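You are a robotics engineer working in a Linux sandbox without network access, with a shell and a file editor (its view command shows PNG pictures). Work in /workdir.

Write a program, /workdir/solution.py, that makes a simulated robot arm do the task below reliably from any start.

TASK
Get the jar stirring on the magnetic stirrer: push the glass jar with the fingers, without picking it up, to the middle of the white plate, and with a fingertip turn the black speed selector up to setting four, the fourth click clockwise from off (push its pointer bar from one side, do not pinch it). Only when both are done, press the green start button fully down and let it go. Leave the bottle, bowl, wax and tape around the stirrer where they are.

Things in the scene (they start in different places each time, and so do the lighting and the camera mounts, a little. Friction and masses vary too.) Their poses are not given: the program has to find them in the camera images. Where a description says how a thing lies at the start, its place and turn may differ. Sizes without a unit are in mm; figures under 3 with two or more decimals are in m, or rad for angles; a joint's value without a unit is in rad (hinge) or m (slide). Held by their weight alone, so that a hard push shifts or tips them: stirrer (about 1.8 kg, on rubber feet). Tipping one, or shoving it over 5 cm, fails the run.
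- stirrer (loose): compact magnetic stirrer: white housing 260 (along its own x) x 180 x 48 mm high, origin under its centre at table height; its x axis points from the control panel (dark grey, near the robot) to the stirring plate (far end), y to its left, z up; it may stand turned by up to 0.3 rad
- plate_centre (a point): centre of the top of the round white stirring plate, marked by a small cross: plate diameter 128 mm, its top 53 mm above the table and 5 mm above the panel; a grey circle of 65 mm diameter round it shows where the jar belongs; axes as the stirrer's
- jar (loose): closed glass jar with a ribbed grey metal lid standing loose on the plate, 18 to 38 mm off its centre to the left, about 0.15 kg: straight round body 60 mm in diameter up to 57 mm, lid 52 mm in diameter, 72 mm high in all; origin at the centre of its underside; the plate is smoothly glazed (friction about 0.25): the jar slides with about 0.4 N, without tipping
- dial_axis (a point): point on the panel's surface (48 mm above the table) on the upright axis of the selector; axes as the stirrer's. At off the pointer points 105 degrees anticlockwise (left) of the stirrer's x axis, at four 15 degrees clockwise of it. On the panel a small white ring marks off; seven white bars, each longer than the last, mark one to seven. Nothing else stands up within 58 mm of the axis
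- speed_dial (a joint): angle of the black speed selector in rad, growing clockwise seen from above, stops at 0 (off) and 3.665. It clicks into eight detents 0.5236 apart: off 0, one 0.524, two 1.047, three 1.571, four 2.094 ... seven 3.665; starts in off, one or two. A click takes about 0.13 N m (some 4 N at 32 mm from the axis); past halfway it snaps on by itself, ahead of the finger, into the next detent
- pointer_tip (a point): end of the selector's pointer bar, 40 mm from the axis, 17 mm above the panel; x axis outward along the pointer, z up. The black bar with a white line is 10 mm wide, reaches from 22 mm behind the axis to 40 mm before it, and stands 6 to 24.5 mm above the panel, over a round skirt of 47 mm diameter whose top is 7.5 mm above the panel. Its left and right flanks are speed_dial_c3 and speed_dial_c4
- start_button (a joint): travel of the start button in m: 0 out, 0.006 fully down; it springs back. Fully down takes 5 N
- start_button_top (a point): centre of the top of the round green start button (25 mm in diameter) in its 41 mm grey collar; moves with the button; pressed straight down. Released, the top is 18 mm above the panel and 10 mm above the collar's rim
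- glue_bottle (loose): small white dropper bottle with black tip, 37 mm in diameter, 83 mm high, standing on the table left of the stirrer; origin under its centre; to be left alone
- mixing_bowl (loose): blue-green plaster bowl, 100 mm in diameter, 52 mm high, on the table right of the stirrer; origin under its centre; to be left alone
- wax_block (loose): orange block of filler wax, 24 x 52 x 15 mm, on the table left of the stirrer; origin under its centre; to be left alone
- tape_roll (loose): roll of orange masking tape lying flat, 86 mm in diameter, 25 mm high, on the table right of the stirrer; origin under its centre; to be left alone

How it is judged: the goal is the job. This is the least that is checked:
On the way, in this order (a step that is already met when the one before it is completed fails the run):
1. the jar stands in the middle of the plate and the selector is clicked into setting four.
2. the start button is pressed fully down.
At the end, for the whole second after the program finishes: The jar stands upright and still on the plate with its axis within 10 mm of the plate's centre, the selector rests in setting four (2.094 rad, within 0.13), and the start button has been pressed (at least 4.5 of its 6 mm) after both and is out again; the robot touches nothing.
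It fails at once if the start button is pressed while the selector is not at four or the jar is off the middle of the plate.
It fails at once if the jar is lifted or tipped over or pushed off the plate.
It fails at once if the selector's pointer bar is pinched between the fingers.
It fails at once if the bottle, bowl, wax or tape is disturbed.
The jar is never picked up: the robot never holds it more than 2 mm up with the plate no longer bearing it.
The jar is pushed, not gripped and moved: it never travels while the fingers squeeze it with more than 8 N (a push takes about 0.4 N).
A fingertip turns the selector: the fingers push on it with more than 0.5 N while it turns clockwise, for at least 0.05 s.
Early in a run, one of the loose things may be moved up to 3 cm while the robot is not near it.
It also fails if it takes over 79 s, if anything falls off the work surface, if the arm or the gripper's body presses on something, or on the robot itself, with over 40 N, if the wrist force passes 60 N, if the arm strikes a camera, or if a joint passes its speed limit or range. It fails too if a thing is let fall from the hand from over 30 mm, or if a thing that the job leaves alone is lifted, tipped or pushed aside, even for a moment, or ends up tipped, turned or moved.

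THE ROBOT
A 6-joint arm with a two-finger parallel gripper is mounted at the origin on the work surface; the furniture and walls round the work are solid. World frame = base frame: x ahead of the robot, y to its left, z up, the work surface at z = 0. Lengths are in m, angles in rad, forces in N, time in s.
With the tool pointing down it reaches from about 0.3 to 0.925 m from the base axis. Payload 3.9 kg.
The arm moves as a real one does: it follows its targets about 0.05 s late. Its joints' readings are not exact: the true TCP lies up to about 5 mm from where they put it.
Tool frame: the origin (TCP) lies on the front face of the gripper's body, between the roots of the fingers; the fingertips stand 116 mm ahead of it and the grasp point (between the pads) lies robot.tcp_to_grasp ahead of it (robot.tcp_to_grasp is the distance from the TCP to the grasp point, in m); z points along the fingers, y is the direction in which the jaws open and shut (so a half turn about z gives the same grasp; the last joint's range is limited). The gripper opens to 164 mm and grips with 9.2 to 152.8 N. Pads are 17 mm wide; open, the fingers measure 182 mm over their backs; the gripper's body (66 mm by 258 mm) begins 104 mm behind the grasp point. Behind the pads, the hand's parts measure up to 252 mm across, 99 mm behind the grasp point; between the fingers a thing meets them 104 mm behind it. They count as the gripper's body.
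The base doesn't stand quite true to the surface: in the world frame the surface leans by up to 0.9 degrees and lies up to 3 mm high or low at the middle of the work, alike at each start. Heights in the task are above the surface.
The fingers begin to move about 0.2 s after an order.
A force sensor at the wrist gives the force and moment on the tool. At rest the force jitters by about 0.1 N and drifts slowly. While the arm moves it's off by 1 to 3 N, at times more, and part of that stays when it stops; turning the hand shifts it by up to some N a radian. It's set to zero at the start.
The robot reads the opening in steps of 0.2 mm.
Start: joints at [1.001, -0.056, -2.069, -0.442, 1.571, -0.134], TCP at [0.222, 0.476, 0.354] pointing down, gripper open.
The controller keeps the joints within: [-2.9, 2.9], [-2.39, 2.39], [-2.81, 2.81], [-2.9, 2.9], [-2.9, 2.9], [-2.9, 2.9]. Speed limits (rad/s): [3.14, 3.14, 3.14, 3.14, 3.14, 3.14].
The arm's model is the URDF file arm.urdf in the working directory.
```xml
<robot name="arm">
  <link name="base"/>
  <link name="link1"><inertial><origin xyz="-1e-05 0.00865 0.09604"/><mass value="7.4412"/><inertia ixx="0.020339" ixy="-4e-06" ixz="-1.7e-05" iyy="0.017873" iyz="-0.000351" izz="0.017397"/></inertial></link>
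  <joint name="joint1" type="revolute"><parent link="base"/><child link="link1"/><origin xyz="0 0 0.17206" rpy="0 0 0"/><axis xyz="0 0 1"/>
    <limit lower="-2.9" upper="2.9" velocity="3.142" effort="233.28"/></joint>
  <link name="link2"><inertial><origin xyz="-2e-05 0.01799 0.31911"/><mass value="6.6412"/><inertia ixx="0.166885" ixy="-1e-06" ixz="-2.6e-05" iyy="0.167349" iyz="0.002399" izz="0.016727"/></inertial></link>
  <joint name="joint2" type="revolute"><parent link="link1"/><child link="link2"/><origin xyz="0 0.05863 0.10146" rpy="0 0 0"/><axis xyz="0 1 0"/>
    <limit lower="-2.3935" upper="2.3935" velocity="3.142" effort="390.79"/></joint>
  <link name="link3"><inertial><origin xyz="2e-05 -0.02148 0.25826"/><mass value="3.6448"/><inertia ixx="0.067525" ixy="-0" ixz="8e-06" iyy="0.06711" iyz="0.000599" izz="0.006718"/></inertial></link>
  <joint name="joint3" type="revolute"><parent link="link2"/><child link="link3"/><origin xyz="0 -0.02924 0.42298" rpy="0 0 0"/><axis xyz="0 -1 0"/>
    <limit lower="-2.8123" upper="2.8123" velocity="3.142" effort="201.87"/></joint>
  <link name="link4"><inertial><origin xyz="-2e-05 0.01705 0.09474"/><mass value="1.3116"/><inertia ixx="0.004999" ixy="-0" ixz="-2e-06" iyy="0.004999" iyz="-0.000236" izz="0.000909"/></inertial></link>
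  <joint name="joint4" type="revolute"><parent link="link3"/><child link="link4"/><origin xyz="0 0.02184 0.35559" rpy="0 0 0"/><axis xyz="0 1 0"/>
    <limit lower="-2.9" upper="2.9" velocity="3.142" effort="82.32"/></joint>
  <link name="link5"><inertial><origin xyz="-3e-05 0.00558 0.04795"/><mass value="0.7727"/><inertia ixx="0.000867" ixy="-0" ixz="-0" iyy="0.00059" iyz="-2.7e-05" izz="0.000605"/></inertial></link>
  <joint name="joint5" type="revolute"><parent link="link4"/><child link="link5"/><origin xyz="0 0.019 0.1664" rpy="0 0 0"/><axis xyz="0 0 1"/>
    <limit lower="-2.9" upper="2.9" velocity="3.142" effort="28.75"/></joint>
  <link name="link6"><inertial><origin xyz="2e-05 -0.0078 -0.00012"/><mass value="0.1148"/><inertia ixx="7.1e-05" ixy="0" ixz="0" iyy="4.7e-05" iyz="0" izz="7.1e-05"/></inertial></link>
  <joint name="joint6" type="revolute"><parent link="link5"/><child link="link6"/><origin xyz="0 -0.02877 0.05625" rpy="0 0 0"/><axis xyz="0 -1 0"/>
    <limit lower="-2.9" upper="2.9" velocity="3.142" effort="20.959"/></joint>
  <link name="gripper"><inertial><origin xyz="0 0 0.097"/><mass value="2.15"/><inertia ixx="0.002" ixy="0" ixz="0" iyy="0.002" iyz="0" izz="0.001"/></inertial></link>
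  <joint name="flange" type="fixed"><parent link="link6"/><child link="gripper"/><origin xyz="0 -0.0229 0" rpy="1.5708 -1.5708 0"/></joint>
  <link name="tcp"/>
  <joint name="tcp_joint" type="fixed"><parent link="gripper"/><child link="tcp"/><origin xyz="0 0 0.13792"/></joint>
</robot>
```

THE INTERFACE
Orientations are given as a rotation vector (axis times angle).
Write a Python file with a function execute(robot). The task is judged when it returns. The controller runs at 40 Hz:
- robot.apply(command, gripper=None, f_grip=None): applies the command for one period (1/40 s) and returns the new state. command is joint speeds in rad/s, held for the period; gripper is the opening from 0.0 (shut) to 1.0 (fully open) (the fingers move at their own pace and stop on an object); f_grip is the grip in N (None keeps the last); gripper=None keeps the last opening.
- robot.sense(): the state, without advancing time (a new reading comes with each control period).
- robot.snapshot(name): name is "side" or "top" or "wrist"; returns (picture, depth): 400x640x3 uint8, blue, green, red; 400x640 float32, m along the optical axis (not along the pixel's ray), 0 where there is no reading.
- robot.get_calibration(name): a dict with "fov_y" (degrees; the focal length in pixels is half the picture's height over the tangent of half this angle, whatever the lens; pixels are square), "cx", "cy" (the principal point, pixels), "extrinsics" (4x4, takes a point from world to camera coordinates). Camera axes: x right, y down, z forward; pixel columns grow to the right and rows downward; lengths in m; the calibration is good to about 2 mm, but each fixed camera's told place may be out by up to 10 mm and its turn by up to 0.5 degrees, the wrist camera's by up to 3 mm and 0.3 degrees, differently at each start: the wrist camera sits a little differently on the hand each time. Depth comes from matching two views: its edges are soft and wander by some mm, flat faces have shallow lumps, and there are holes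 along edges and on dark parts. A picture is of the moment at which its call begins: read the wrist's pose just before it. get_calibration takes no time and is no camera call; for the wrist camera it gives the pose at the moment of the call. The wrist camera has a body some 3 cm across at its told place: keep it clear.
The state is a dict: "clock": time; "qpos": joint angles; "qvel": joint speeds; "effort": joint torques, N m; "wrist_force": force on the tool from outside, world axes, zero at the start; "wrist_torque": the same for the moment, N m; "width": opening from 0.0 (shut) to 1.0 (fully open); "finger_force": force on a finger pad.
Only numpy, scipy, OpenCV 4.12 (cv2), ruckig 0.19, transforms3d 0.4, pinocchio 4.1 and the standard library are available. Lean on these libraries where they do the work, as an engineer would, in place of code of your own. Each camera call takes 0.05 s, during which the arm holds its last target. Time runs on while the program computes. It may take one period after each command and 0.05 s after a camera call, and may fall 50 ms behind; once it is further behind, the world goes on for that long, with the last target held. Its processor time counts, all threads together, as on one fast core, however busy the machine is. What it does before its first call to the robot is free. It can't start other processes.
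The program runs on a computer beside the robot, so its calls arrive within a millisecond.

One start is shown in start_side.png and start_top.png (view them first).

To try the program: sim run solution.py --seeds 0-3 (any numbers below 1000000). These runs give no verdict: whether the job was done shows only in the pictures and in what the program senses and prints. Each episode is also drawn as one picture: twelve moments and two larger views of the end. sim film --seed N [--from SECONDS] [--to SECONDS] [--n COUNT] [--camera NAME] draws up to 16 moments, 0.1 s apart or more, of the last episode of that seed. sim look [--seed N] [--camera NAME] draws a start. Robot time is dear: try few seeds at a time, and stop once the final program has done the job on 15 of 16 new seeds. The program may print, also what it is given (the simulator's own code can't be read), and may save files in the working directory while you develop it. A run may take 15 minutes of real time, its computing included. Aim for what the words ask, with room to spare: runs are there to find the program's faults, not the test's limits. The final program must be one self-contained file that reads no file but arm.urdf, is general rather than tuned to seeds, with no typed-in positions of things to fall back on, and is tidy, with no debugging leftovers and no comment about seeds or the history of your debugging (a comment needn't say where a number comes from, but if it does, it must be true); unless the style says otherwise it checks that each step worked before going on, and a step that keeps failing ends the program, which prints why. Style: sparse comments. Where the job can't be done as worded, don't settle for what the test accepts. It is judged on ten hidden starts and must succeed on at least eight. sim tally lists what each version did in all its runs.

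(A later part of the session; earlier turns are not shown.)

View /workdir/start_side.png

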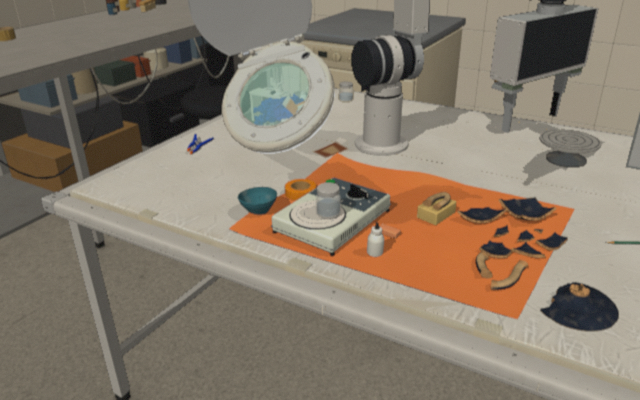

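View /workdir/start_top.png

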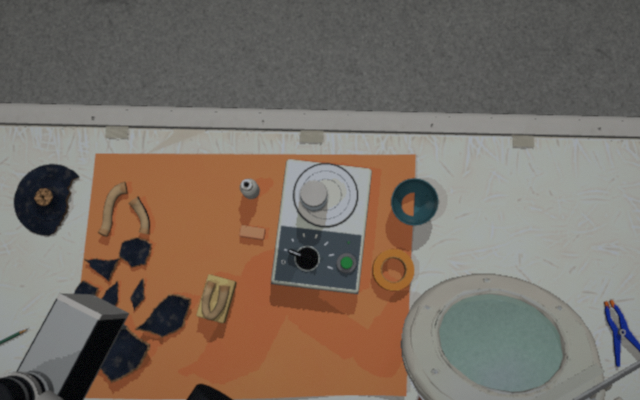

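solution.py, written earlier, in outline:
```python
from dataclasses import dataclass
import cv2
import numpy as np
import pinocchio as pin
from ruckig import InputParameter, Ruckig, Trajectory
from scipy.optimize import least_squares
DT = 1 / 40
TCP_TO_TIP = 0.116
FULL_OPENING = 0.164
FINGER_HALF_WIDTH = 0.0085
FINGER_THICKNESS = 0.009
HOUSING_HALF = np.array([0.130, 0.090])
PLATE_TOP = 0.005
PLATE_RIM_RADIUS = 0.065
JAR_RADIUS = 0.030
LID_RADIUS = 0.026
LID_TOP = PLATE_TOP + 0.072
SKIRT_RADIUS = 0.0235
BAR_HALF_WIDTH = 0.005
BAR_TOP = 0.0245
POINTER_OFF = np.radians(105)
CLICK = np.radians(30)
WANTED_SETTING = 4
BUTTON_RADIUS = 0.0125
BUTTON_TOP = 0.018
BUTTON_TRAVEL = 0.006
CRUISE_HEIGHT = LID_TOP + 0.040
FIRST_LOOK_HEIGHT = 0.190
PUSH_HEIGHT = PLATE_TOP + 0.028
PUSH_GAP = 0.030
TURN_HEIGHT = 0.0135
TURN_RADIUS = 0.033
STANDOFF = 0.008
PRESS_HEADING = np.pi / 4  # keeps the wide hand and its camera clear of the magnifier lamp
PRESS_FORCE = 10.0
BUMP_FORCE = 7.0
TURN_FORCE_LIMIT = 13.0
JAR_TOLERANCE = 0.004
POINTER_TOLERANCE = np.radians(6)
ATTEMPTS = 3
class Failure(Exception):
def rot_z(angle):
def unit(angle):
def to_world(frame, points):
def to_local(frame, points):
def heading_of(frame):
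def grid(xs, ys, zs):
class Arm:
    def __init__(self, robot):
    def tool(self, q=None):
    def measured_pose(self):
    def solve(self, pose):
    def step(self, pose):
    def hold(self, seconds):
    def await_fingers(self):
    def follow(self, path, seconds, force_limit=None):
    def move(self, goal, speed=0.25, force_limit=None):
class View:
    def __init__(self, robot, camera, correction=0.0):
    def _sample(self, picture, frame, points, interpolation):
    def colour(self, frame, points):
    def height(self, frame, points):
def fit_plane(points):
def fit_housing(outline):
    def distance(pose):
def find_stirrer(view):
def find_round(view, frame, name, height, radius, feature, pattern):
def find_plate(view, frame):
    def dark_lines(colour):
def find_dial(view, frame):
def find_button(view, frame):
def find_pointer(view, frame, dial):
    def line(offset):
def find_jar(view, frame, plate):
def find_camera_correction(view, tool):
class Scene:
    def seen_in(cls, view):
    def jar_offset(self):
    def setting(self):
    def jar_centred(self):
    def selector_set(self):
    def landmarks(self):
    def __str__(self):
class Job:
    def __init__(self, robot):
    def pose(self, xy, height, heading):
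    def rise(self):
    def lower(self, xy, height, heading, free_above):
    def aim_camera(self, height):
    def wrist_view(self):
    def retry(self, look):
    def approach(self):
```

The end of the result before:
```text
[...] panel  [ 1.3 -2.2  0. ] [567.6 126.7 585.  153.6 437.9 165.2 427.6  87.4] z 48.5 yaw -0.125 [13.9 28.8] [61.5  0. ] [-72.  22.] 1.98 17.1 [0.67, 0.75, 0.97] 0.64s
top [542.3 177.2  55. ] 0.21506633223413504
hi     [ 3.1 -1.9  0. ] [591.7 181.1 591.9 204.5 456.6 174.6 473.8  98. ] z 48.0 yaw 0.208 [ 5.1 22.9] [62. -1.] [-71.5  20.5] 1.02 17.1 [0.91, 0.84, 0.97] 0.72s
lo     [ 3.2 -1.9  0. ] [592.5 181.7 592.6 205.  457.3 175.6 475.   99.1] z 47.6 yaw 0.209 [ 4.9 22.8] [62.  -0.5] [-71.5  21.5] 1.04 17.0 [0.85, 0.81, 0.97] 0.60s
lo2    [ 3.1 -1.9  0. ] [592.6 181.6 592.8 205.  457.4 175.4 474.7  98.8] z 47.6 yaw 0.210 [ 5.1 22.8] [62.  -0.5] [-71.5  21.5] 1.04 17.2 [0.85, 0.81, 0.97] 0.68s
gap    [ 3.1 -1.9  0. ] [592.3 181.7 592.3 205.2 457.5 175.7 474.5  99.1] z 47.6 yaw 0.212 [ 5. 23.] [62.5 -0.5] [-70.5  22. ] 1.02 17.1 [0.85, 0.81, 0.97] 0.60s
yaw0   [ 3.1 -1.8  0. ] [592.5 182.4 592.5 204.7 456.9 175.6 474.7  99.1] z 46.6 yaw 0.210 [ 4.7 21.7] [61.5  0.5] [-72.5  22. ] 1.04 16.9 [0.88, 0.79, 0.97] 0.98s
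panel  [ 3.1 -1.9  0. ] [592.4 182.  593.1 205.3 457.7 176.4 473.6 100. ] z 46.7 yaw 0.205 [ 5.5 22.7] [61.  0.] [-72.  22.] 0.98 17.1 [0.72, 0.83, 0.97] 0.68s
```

```bash
cd /workdir; cat > dev/tail.py <<'E'

_execute=execute
def execute(robot):
    import pickle
    log=[];out=[];marks=[]
    class P:
        tcp_to_grasp=robot.tcp_to_grasp
        def sense(s):return robot.sense()
        def get_calibration(s,n):return robot.get_calibration(n)
        def apply(s,*a,**k):
            r=robot.apply(*a,**k);log.append(r);return r
        def snapshot(s,n):
            c=robot.get_calibration(n);st=robot.sense();im,d=robot.snapshot(n);out.append(dict(n=n,c=c,s=st,im=im,d=d));return im,d
    for name in('push_jar','turn_selector','press_button'):
        def w(f,name=name):
            def g(self,scene):
                i=len(log);r=f(self,scene);marks.append((name,i,len(log),scene.frame.homogeneous,{k:v for k,v in vars(scene).items() if k!='frame'},self.correction));return r
            return g
        setattr(Job,name,w(getattr(Job,name)))
    try:_execute(P())
    finally:
        tag=int(out[0]['c']['extrinsics'][0,3]*1e5);print('log',tag)
        pickle.dump((log,out,marks),open(f'/workdir/dev/r_{tag}.pkl','wb'))
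E
cat solution.py dev/tail.py > dev/logged.py; sim run dev/logged.py --seeds 2,5
```

```text
seed 2: ran (37.93 s, 0.81 s of it while the program computed)
  peaks (forces smoothed over 0.04 s; joint_speed as a share of its limit): {'wrist_N': 16.61, 'joint_speed': 0.51}
  printed:
    4.1 s: jar 22.7 mm off centre, selector at 1.02
    12.3 s: jar 1.5 mm off centre, selector at 1.04
    24.9 s: jar 1.7 mm off centre, selector at 3.96
    36.6 s: jar 1.6 mm off centre, selector at 3.96
    done: jar centred, selector at four, start button pressed and released
    log 13396
seed 5: ran (39.33 s, 0.56 s of it while the program computed)
  peaks (forces smoothed over 0.04 s; joint_speed as a share of its limit): {'wrist_N': 15.17, 'joint_speed': 0.52}
  printed:
    4.2 s: jar 33.2 mm off centre, selector at 0.04
    13.3 s: jar 2.1 mm off centre, selector at 0.04
    27.2 s: jar 2.0 mm off centre, selector at 4.00
    38.0 s: jar 2.1 mm off centre, selector at 3.98
    done: jar centred, selector at four, start button pressed and released
    log 12481
seed 2 drawn, picture: /workdir/pics/film_5_2.png
seed 5 drawn, picture: /workdir/pics/film_5_5.png
2 run
```

View /workdir/pics/film_5_5.png

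```bash
cd /workdir; cat > dev/tr.py <<'E'
import sys,pickle;sys.path.insert(0,'.')
import solution as S, numpy as np, pinocchio as pin, cv2
np.set_printoptions(precision=1,suppress=True,linewidth=170)
m=pin.buildModelFromUrdf('arm.urdf');d=m.createData()
log,out,marks=pickle.load(open(sys.argv[1],'rb'))
for name,i,j,F,sc,corr in marks:
    F=pin.SE3(F);print(name,corr*1e3)
    for k in range(i,j):
        s=log[k];pin.framesForwardKinematics(m,d,s['qpos']);T=d.oMf[m.getFrameId('tcp')]
        p=S.to_local(F,S.to_world(T,np.array([0,0,.116])))
        ref={'push_jar':'plate','turn_selector':'dial','press_button':'button'}[name]
        h=S.heading_of(T)-S.heading_of(F)
        if p[2]<{'push_jar':.036,'turn_selector':.016,'press_button':.024}[name] and k%({'push_jar':6,'turn_selector':4,'press_button':2}[name])==0:
            print('%.2f'%s['clock'],(p-np.r_[sc[ref],0])*1e3,'set %.2f'%((S.POINTER_OFF-h)/S.CLICK),s['wrist_force']@T.rotation*[1,1,-1],'%.1f %.1f'%(s['finger_force'],s['width']*164))
E
python3 dev/tr.py dev/r_12481.pkl
```

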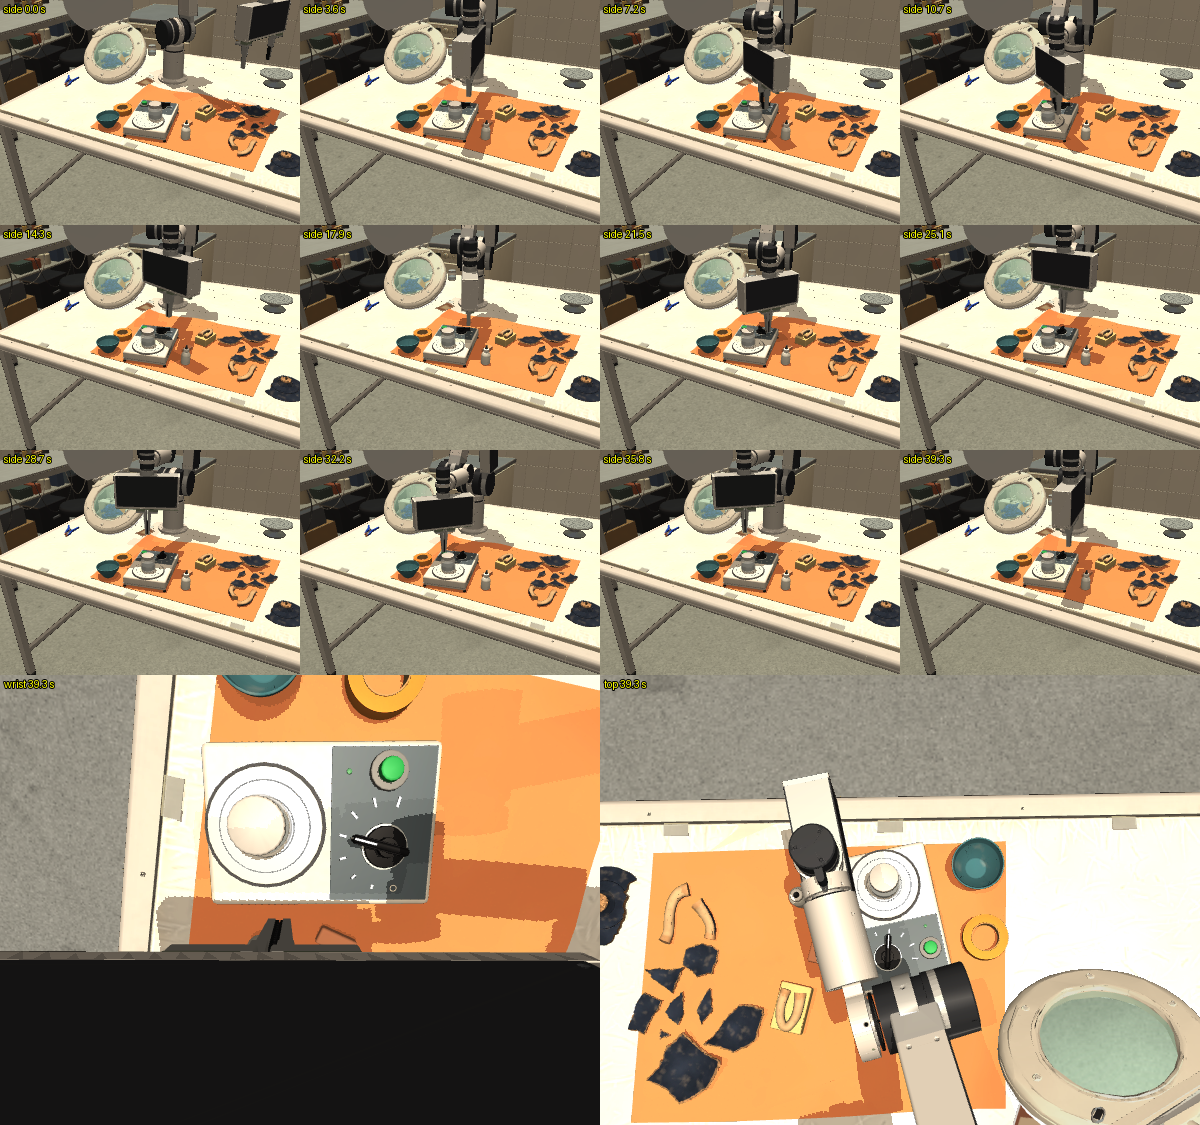

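```text
push_jar [-0.5 -1.9  0. ]
7.69 [-51.1  55.5  33.5] set 5.07 [ 0.6  0.4 -0.3] 0.0 30.1
7.84 [-51.   55.5  33.3] set 5.07 [ 0.7  0.3 -0. ] 0.0 30.1
7.99 [-51.   55.5  33.4] set 5.07 [0.6 0.3 0. ] 0.0 30.1
8.14 [-51.   55.5  33.4] set 5.07 [ 0.7  0.3 -0.1] 0.0 30.1
8.29 [-50.7  54.9  33. ] set 5.07 [ 0.4 -0.1 -0.2] 0.0 30.1
8.44 [-48.1  52.4  33.2] set 5.07 [ 0.5 -0.2 -0.1] 0.0 30.1
8.59 [-45.3  49.3  33.3] set 5.07 [ 0.  -1.   0.1] 0.1 30.1
8.74 [-42.7  46.5  33.3] set 5.07 [ 0.9 -0.3  0.1] 0.1 30.1
8.89 [-40.1  43.6  33.4] set 5.07 [0.5 0.  0.4] 0.1 30.1
9.04 [-37.5  40.9  33.4] set 5.07 [-0.1 -0.2  0.2] 0.1 30.1
9.19 [-34.9  38.1  33.4] set 5.07 [ 0.6 -0.1  0.5] 0.1 30.1
9.34 [-32.4  35.4  33.4] set 5.07 [ 0.4 -0.6  0.6] 0.1 30.1
9.49 [-29.8  32.6  33.4] set 5.07 [0.5 0.3 0.5] 0.1 30.1
9.64 [-27.3  29.9  33.4] set 5.07 [ 0.5 -0.   0.6] 0.1 30.1
9.79 [-24.8  27.2  33.4] set 5.07 [ 1.  -0.1  0.3] 0.1 30.1
9.94 [-23.3  25.5  33.4] set 5.07 [0.5 0.1 0.1] 0.1 30.1
10.09 [-23.   25.2  33.4] set 5.07 [ 0.5 -0.1  0.1] 0.2 30.1
10.24 [-22.9  25.2  33.4] set 5.07 [ 0.5 -0.1  0.1] 0.1 30.1
10.39 [-23.   25.2  33.4] set 5.07 [ 0.6 -0.1  0.2] 0.1 30.1
10.54 [-23.4  25.6  33.3] set 5.07 [ 1.5 -0.2 -0. ] 0.0 30.1
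10.69 [-26.1  28.3  33.1] set 5.07 [ 0.5  0.1 -0.2] 0.0 30.1
10.84 [-28.1  30.6  33.3] set 5.07 [ 0.2 -0.1  0.2] 0.0 30.1
10.99 [-28.4  31.   33.4] set 5.07 [0.9 0.1 0.2] 0.0 30.1
11.14 [-29.4  31.1  35.8] set 5.07 [ 0.8 -0.7 -2.1] 0.0 30.1
turn_selector [-0.5 -1.9  0. ]
18.17 [-28.8  26.7  15.3] set 0.04 [-0.4 -0.5  0.2] 0.0 0.5
18.27 [-28.8  26.8  14. ] set 0.04 [-0.3 -0.3 -0.2] 0.0 0.5
18.37 [-28.7  26.7  13.8] set 0.04 [-0.3 -0.3  0.5] 0.0 0.5
18.47 [-28.7  26.8  13.8] set 0.04 [-0.2 -0.1  0.3] 0.0 0.5
18.57 [-28.7  26.8  13.8] set 0.04 [-0.3 -0.1  0.4] 0.0 0.5
18.67 [-28.7  26.8  13.8] set 0.04 [-0.3 -0.2  0.2] 0.0 0.5
18.77 [-28.8  26.9  13.6] set 0.04 [-0.5 -0.7  0.2] 0.0 0.5
18.87 [-27.5  27.2  13.6] set 0.04 [-0.1 -0.3  0.2] 0.0 0.5
18.97 [-25.1  27.7  13.7] set 0.04 [-0.  -0.2  0.2] 0.0 0.5
19.07 [-22.8  28.3  13.8] set 0.04 [-0.  -0.4  0.3] 0.0 0.5
19.17 [-21.4  28.6  13.8] set 0.04 [-0.1 -0.5  0. ] 0.0 0.5
19.27 [-21.   28.7  13.8] set 0.04 [-0.1 -0.3  0.3] 0.0 0.5
19.37 [-21.   28.7  13.8] set 0.04 [-0.1 -0.3  0.3] 0.0 0.5
19.47 [-21.   28.7  13.8] set 0.04 [ 0.1 -0.3  0.2] 0.0 0.5
19.57 [-21.   28.7  13.8] set 0.04 [-0.1 -0.3  0.3] 0.0 0.5
19.67 [-20.8  28.8  13.9] set 0.05 [ 0.  -0.3 -0.2] 0.2 0.5
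19.77 [-20.3  29.3  13.7] set 0.10 [-0.2 -1.9  0.7] 1.1 0.5
19.87 [-19.3  30.2  13.5] set 0.18 [ 0.  -4.8  2.9] 2.2 0.5
19.97 [-17.5  31.3  13.6] set 0.29 [ 0.1 -3.8  1.8] 1.9 0.5
20.07 [-15.4  32.4  13.7] set 0.41 [ 0.2 -3.5  1.7] 1.2 0.5
20.17 [-13.3  33.3  13.7] set 0.52 [-0.2 -1.6  0.8] 0.7 0.5
20.27 [-11.2  34.1  13.8] set 0.63 [ 0.  -0.7  0.7] 0.4 0.5
20.37 [-9.  34.7 13.9] set 0.75 [-0.4  0.2  0. ] 0.0 0.5
20.47 [-6.9 35.2 13.9] set 0.86 [0.2 0.1 0.4] 0.0 0.5
20.57 [-4.8 35.6 13.9] set 0.98 [-0.   0.3  0.9] 0.0 0.5
20.67 [-3.  36.  13.7] set 1.09 [-1.2 -4.2  2.4] 2.1 0.5
20.77 [-1.  36.2 13.6] set 1.21 [-0.9 -3.7  1.8] 2.0 0.5
20.87 [ 1.3 36.2 13.7] set 1.32 [-0.5 -1.9  2.9] 1.4 0.5
20.97 [ 3.4 36.3 13.7] set 1.44 [-1.9 -1.6  2. ] 1.0 0.5
21.07 [ 5.6 36.3 13.7] set 1.55 [-0.7 -0.6  1.2] 0.4 0.5
21.17 [ 7.7 36.  13.8] set 1.66 [-0.6  1.   0.7] 0.1 0.5
21.27 [10.  35.6 13.9] set 1.78 [0.7 0.3 1.1] 0.0 0.5
21.37 [12.  35.  13.9] set 1.89 [1.4 0.7 0.9] 0.0 0.5
21.47 [14.  34.2 13.9] set 2.01 [-0.3 -0.3  0.5] 0.7 0.5
21.57 [15.7 33.7 13.7] set 2.12 [-1.2 -5.1  3.5] 2.2 0.5
21.67 [17.6 32.8 13.7] set 2.24 [-1.3 -3.5  2.6] 1.9 0.5
21.77 [19.5 31.7 13.8] set 2.35 [-1.4 -1.7  3.1] 1.3 0.5
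21.87 [21.4 30.5 13.8] set 2.46 [-0.1 -0.7  1.5] 0.8 0.5
21.97 [23.2 29.1 13.8] set 2.58 [-0.6  0.   0.7] 0.3 0.5
22.07 [24.9 27.6 13.9] set 2.69 [ 0.3  0.4 -0.3] 0.0 0.5
22.17 [26.4 26.  13.9] set 2.81 [ 0.8  0.5 -0.3] 0.0 0.5
22.27 [27.8 24.4 13.9] set 2.92 [0.4 0.  1.4] 0.0 0.5
22.37 [29.1 22.9 13.8] set 3.04 [ 0.1 -3.4  1.5] 1.8 0.5
22.47 [30.2 21.7 13.7] set 3.15 [-1.2 -4.4  1.6] 2.1 0.5
22.57 [31.4 19.9 13.8] set 3.27 [-1.  -2.   1.5] 1.6 0.5
22.67 [32.4 17.9 13.8] set 3.38 [-0.6 -2.8  1.4] 1.2 0.5
22.77 [33.4 15.8 13.8] set 3.50 [-0.1 -1.2  1.4] 0.6 0.5
22.87 [34.2 13.5 13.9] set 3.61 [-0.   0.4  0.2] 0.2 0.5
22.97 [34.9 11.4 13.9] set 3.72 [ 0.4 -0.2 -0.5] 0.0 0.5
23.07 [35.3  9.9 13.9] set 3.80 [ 0.9  0.4 -0.8] 0.0 0.5
23.17 [35.5  8.9 13.9] set 3.84 [ 0.   0.5 -0.1] 0.0 0.5
23.27 [35.5  8.4 13.8] set 3.85 [0.2 0.2 0.2] 0.0 0.5
23.37 [35.5  8.2 13.9] set 3.85 [0.2 0.3 0.4] 0.0 0.5
23.47 [35.5  8.  13.9] set 3.85 [0.5 0.  0.4] 0.0 0.5
23.57 [35.5  7.9 13.9] set 3.85 [0.2 0.  0.4] 0.1 0.5
23.67 [35.7  8.  13.9] set 3.85 [ 0.   0.8 -0.2] 0.0 0.5
23.77 [36.   9.5 13.9] set 3.85 [ 0.4  0.7 -0.4] 0.0 0.5
23.87 [36.5 12.1 13.9] set 3.85 [ 0.1  0.2 -0.1] 0.0 0.5
23.97 [36.8 14.3 13.9] set 3.85 [-0.1  0.2  0. ] 0.0 0.5
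24.07 [37.  15.4 13.9] set 3.85 [ 0.3  0.5 -0.1] 0.0 0.5
24.17 [37.  15.5 13.9] set 3.85 [0.2 0.7 0.1] 0.0 0.5
24.27 [36.5 15.6 14.2] set 3.85 [ 0.3  0.8 -1.5] 0.0 0.5
press_button [-0.5 -1.9  0. ]
31.56 [ 0.6 -0.1 24. ] set 2.37 [-0.4  0.3 -0. ] 0.0 0.5
31.61 [ 0.6 -0.1 23.7] set 2.37 [-0.1  0.6 -0. ] 0.0 0.5
31.66 [ 0.6 -0.1 23.4] set 2.37 [-0.2  0.6 -0.4] 0.0 0.5
31.71 [ 0.5 -0.1 23.1] set 2.37 [-0.   0.5 -0.3] 0.0 0.5
31.76 [ 0.5 -0.1 22.8] set 2.37 [-0.3  0.6 -0. ] 0.0 0.5
31.81 [ 0.5 -0.1 22.5] set 2.37 [-0.2  0.3 -0. ] 0.0 0.5
31.86 [ 0.5 -0.1 22.1] set 2.37 [-0.   0.6  0.3] 0.0 0.5
31.91 [ 0.5 -0.1 21.8] set 2.37 [-0.1  0.5  0.2] 0.0 0.5
31.96 [ 0.5 -0.1 21.5] set 2.37 [0.2 0.6 0.1] 0.0 0.5
32.01 [ 0.5 -0.2 21.2] set 2.37 [-0.   0.7  0.3] 0.0 0.5
32.06 [ 0.5 -0.2 20.9] set 2.37 [-0.1  0.4  0.3] 0.0 0.5
32.11 [ 0.5 -0.1 20.6] set 2.37 [-0.2  0.4 -0. ] 0.0 0.5
32.16 [ 0.5 -0.1 20.4] set 2.37 [-0.1  0.7  0.2] 0.0 0.5
32.21 [ 0.5 -0.1 20. ] set 2.37 [0.1 0.5 0.3] 0.0 0.5
32.26 [ 0.5 -0.1 19.7] set 2.37 [0.1 0.4 0.2] 0.0 0.5
32.31 [ 0.5 -0.1 19.4] set 2.37 [0.3 0.4 0.1] 0.0 0.5
32.36 [ 0.5 -0.1 19.1] set 2.37 [-0.   0.5  0.1] 0.0 0.5
32.41 [ 0.5 -0.1 18.9] set 2.37 [-0.8 -0.2  1.6] 0.7 0.5
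32.46 [ 0.5 -0.1 18.6] set 2.37 [-0.5 -0.4  1.9] 0.8 0.5
32.51 [ 0.6 -0.1 18.3] set 2.37 [-0.9 -0.2  2.1] 0.9 0.5
32.56 [ 0.6 -0.1 18. ] set 2.37 [-0.6 -0.5  2.4] 1.0 0.5
32.61 [ 0.6 -0.1 17.7] set 2.37 [-0.6 -0.3  2.5] 1.0 0.5
32.66 [ 0.6 -0.1 17.4] set 2.37 [-1.  -0.6  2.7] 1.1 0.5
32.71 [ 0.6 -0.1 17.1] set 2.37 [-0.7 -0.7  2.5] 1.2 0.5
32.76 [ 0.6 -0.1 16.8] set 2.37 [-0.8 -0.6  2.4] 1.3 0.5
32.81 [ 0.6 -0.1 16.5] set 2.37 [-0.6 -0.6  2.7] 1.4 0.5
32.86 [ 0.6 -0.1 16.2] set 2.37 [-0.8 -0.4  2.6] 1.5 0.5
32.91 [ 0.6 -0.1 15.9] set 2.37 [-0.6 -0.4  2.9] 1.6 0.5
32.96 [ 0.6 -0.1 15.6] set 2.37 [-0.8 -0.7  3.1] 1.6 0.5
33.01 [ 0.6 -0.1 15.3] set 2.37 [-0.7 -0.7  3.6] 1.7 0.5
33.06 [ 0.6 -0.1 15. ] set 2.37 [-1.  -0.5  3.7] 1.8 0.5
33.11 [ 0.6 -0.1 14.7] set 2.37 [-0.8 -0.5  3.8] 1.9 0.5
33.16 [ 0.6 -0.1 14.4] set 2.37 [-0.7 -0.4  4. ] 2.0 0.5
33.21 [ 0.6 -0.1 14.1] set 2.37 [-0.8 -0.3  4.3] 2.1 0.5
33.26 [ 0.6 -0.1 13.8] set 2.37 [-0.4 -0.6  4.6] 2.2 0.5
33.31 [ 0.6 -0.1 13.5] set 2.37 [-0.4 -0.5  4.6] 2.2 0.5
33.36 [ 0.6 -0.1 13.2] set 2.37 [-0.8 -0.8  4.5] 2.3 0.5
33.41 [ 0.6 -0.1 12.9] set 2.37 [-1.1 -1.2  5.4] 2.7 0.5
33.46 [ 0.7 -0.1 12.7] set 2.37 [-3.9 -3.8 12. ] 6.1 0.5
33.51 [ 0.8 -0.1 12.7] set 2.37 [-4.8 -4.4 13.4] 6.8 0.5
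33.56 [ 0.8 -0.1 12.7] set 2.37 [-4.7 -4.3 13.4] 6.7 0.5
33.61 [ 0.7 -0.1 12.7] set 2.37 [-4.7 -4.2 13.4] 6.8 0.5
33.66 [ 0.8 -0.1 12.7] set 2.37 [-4.7 -4.3 13.2] 6.7 0.5
33.71 [ 0.8 -0.1 12.7] set 2.37 [-4.8 -4.2 13.3] 6.7 0.5
33.76 [ 0.7 -0.1 12.7] set 2.37 [-4.7 -4.3 13.3] 6.7 0.5
33.81 [ 0.8 -0.1 12.7] set 2.37 [-4.8 -4.3 13.3] 6.7 0.5
33.86 [ 0.8 -0.1 12.7] set 2.37 [-4.8 -4.3 13.3] 6.7 0.5
33.91 [ 0.7 -0.1 12.7] set 2.37 [-4.  -3.3 11.5] 5.8 0.5
33.96 [ 0.5 -0.1 12.9] set 2.37 [1.3 2.  4.5] 2.4 0.5
34.01 [ 0.4 -0.  13.5] set 2.37 [2.5 2.3 4.9] 2.2 0.5
34.06 [ 0.4  0.  14.4] set 2.37 [2.8 2.7 4.3] 1.9 0.5
34.11 [ 0.4  0.  15.6] set 2.37 [2.8 3.1 3. ] 1.6 0.5
34.16 [ 0.2  0.1 17. ] set 2.37 [2.  2.5 2.6] 1.2 0.5
34.21 [-0.   0.1 18.3] set 2.37 [0.9 1.7 1.8] 0.8 0.5
34.26 [-0.3  0.2 19.5] set 2.37 [0.6 0.4 0.2] 0.0 0.5
34.31 [-0.6  0.3 20.6] set 2.37 [ 0.  -0.  -0.1] 0.0 0.5
34.36 [-0.5  0.3 21.8] set 2.37 [-0.3  0.1  0. ] 0.0 0.5
34.41 [-0.2  0.2 22.8] set 2.37 [-0.5  0.3 -0.5] 0.0 0.5
34.46 [-0.   0.2 23.5] set 2.37 [-0.1  0.5 -0.1] 0.0 0.5
34.51 [ 0.1  0.2 23.9] set 2.37 [0.1 0.4 0.2] 0.0 0.5
```

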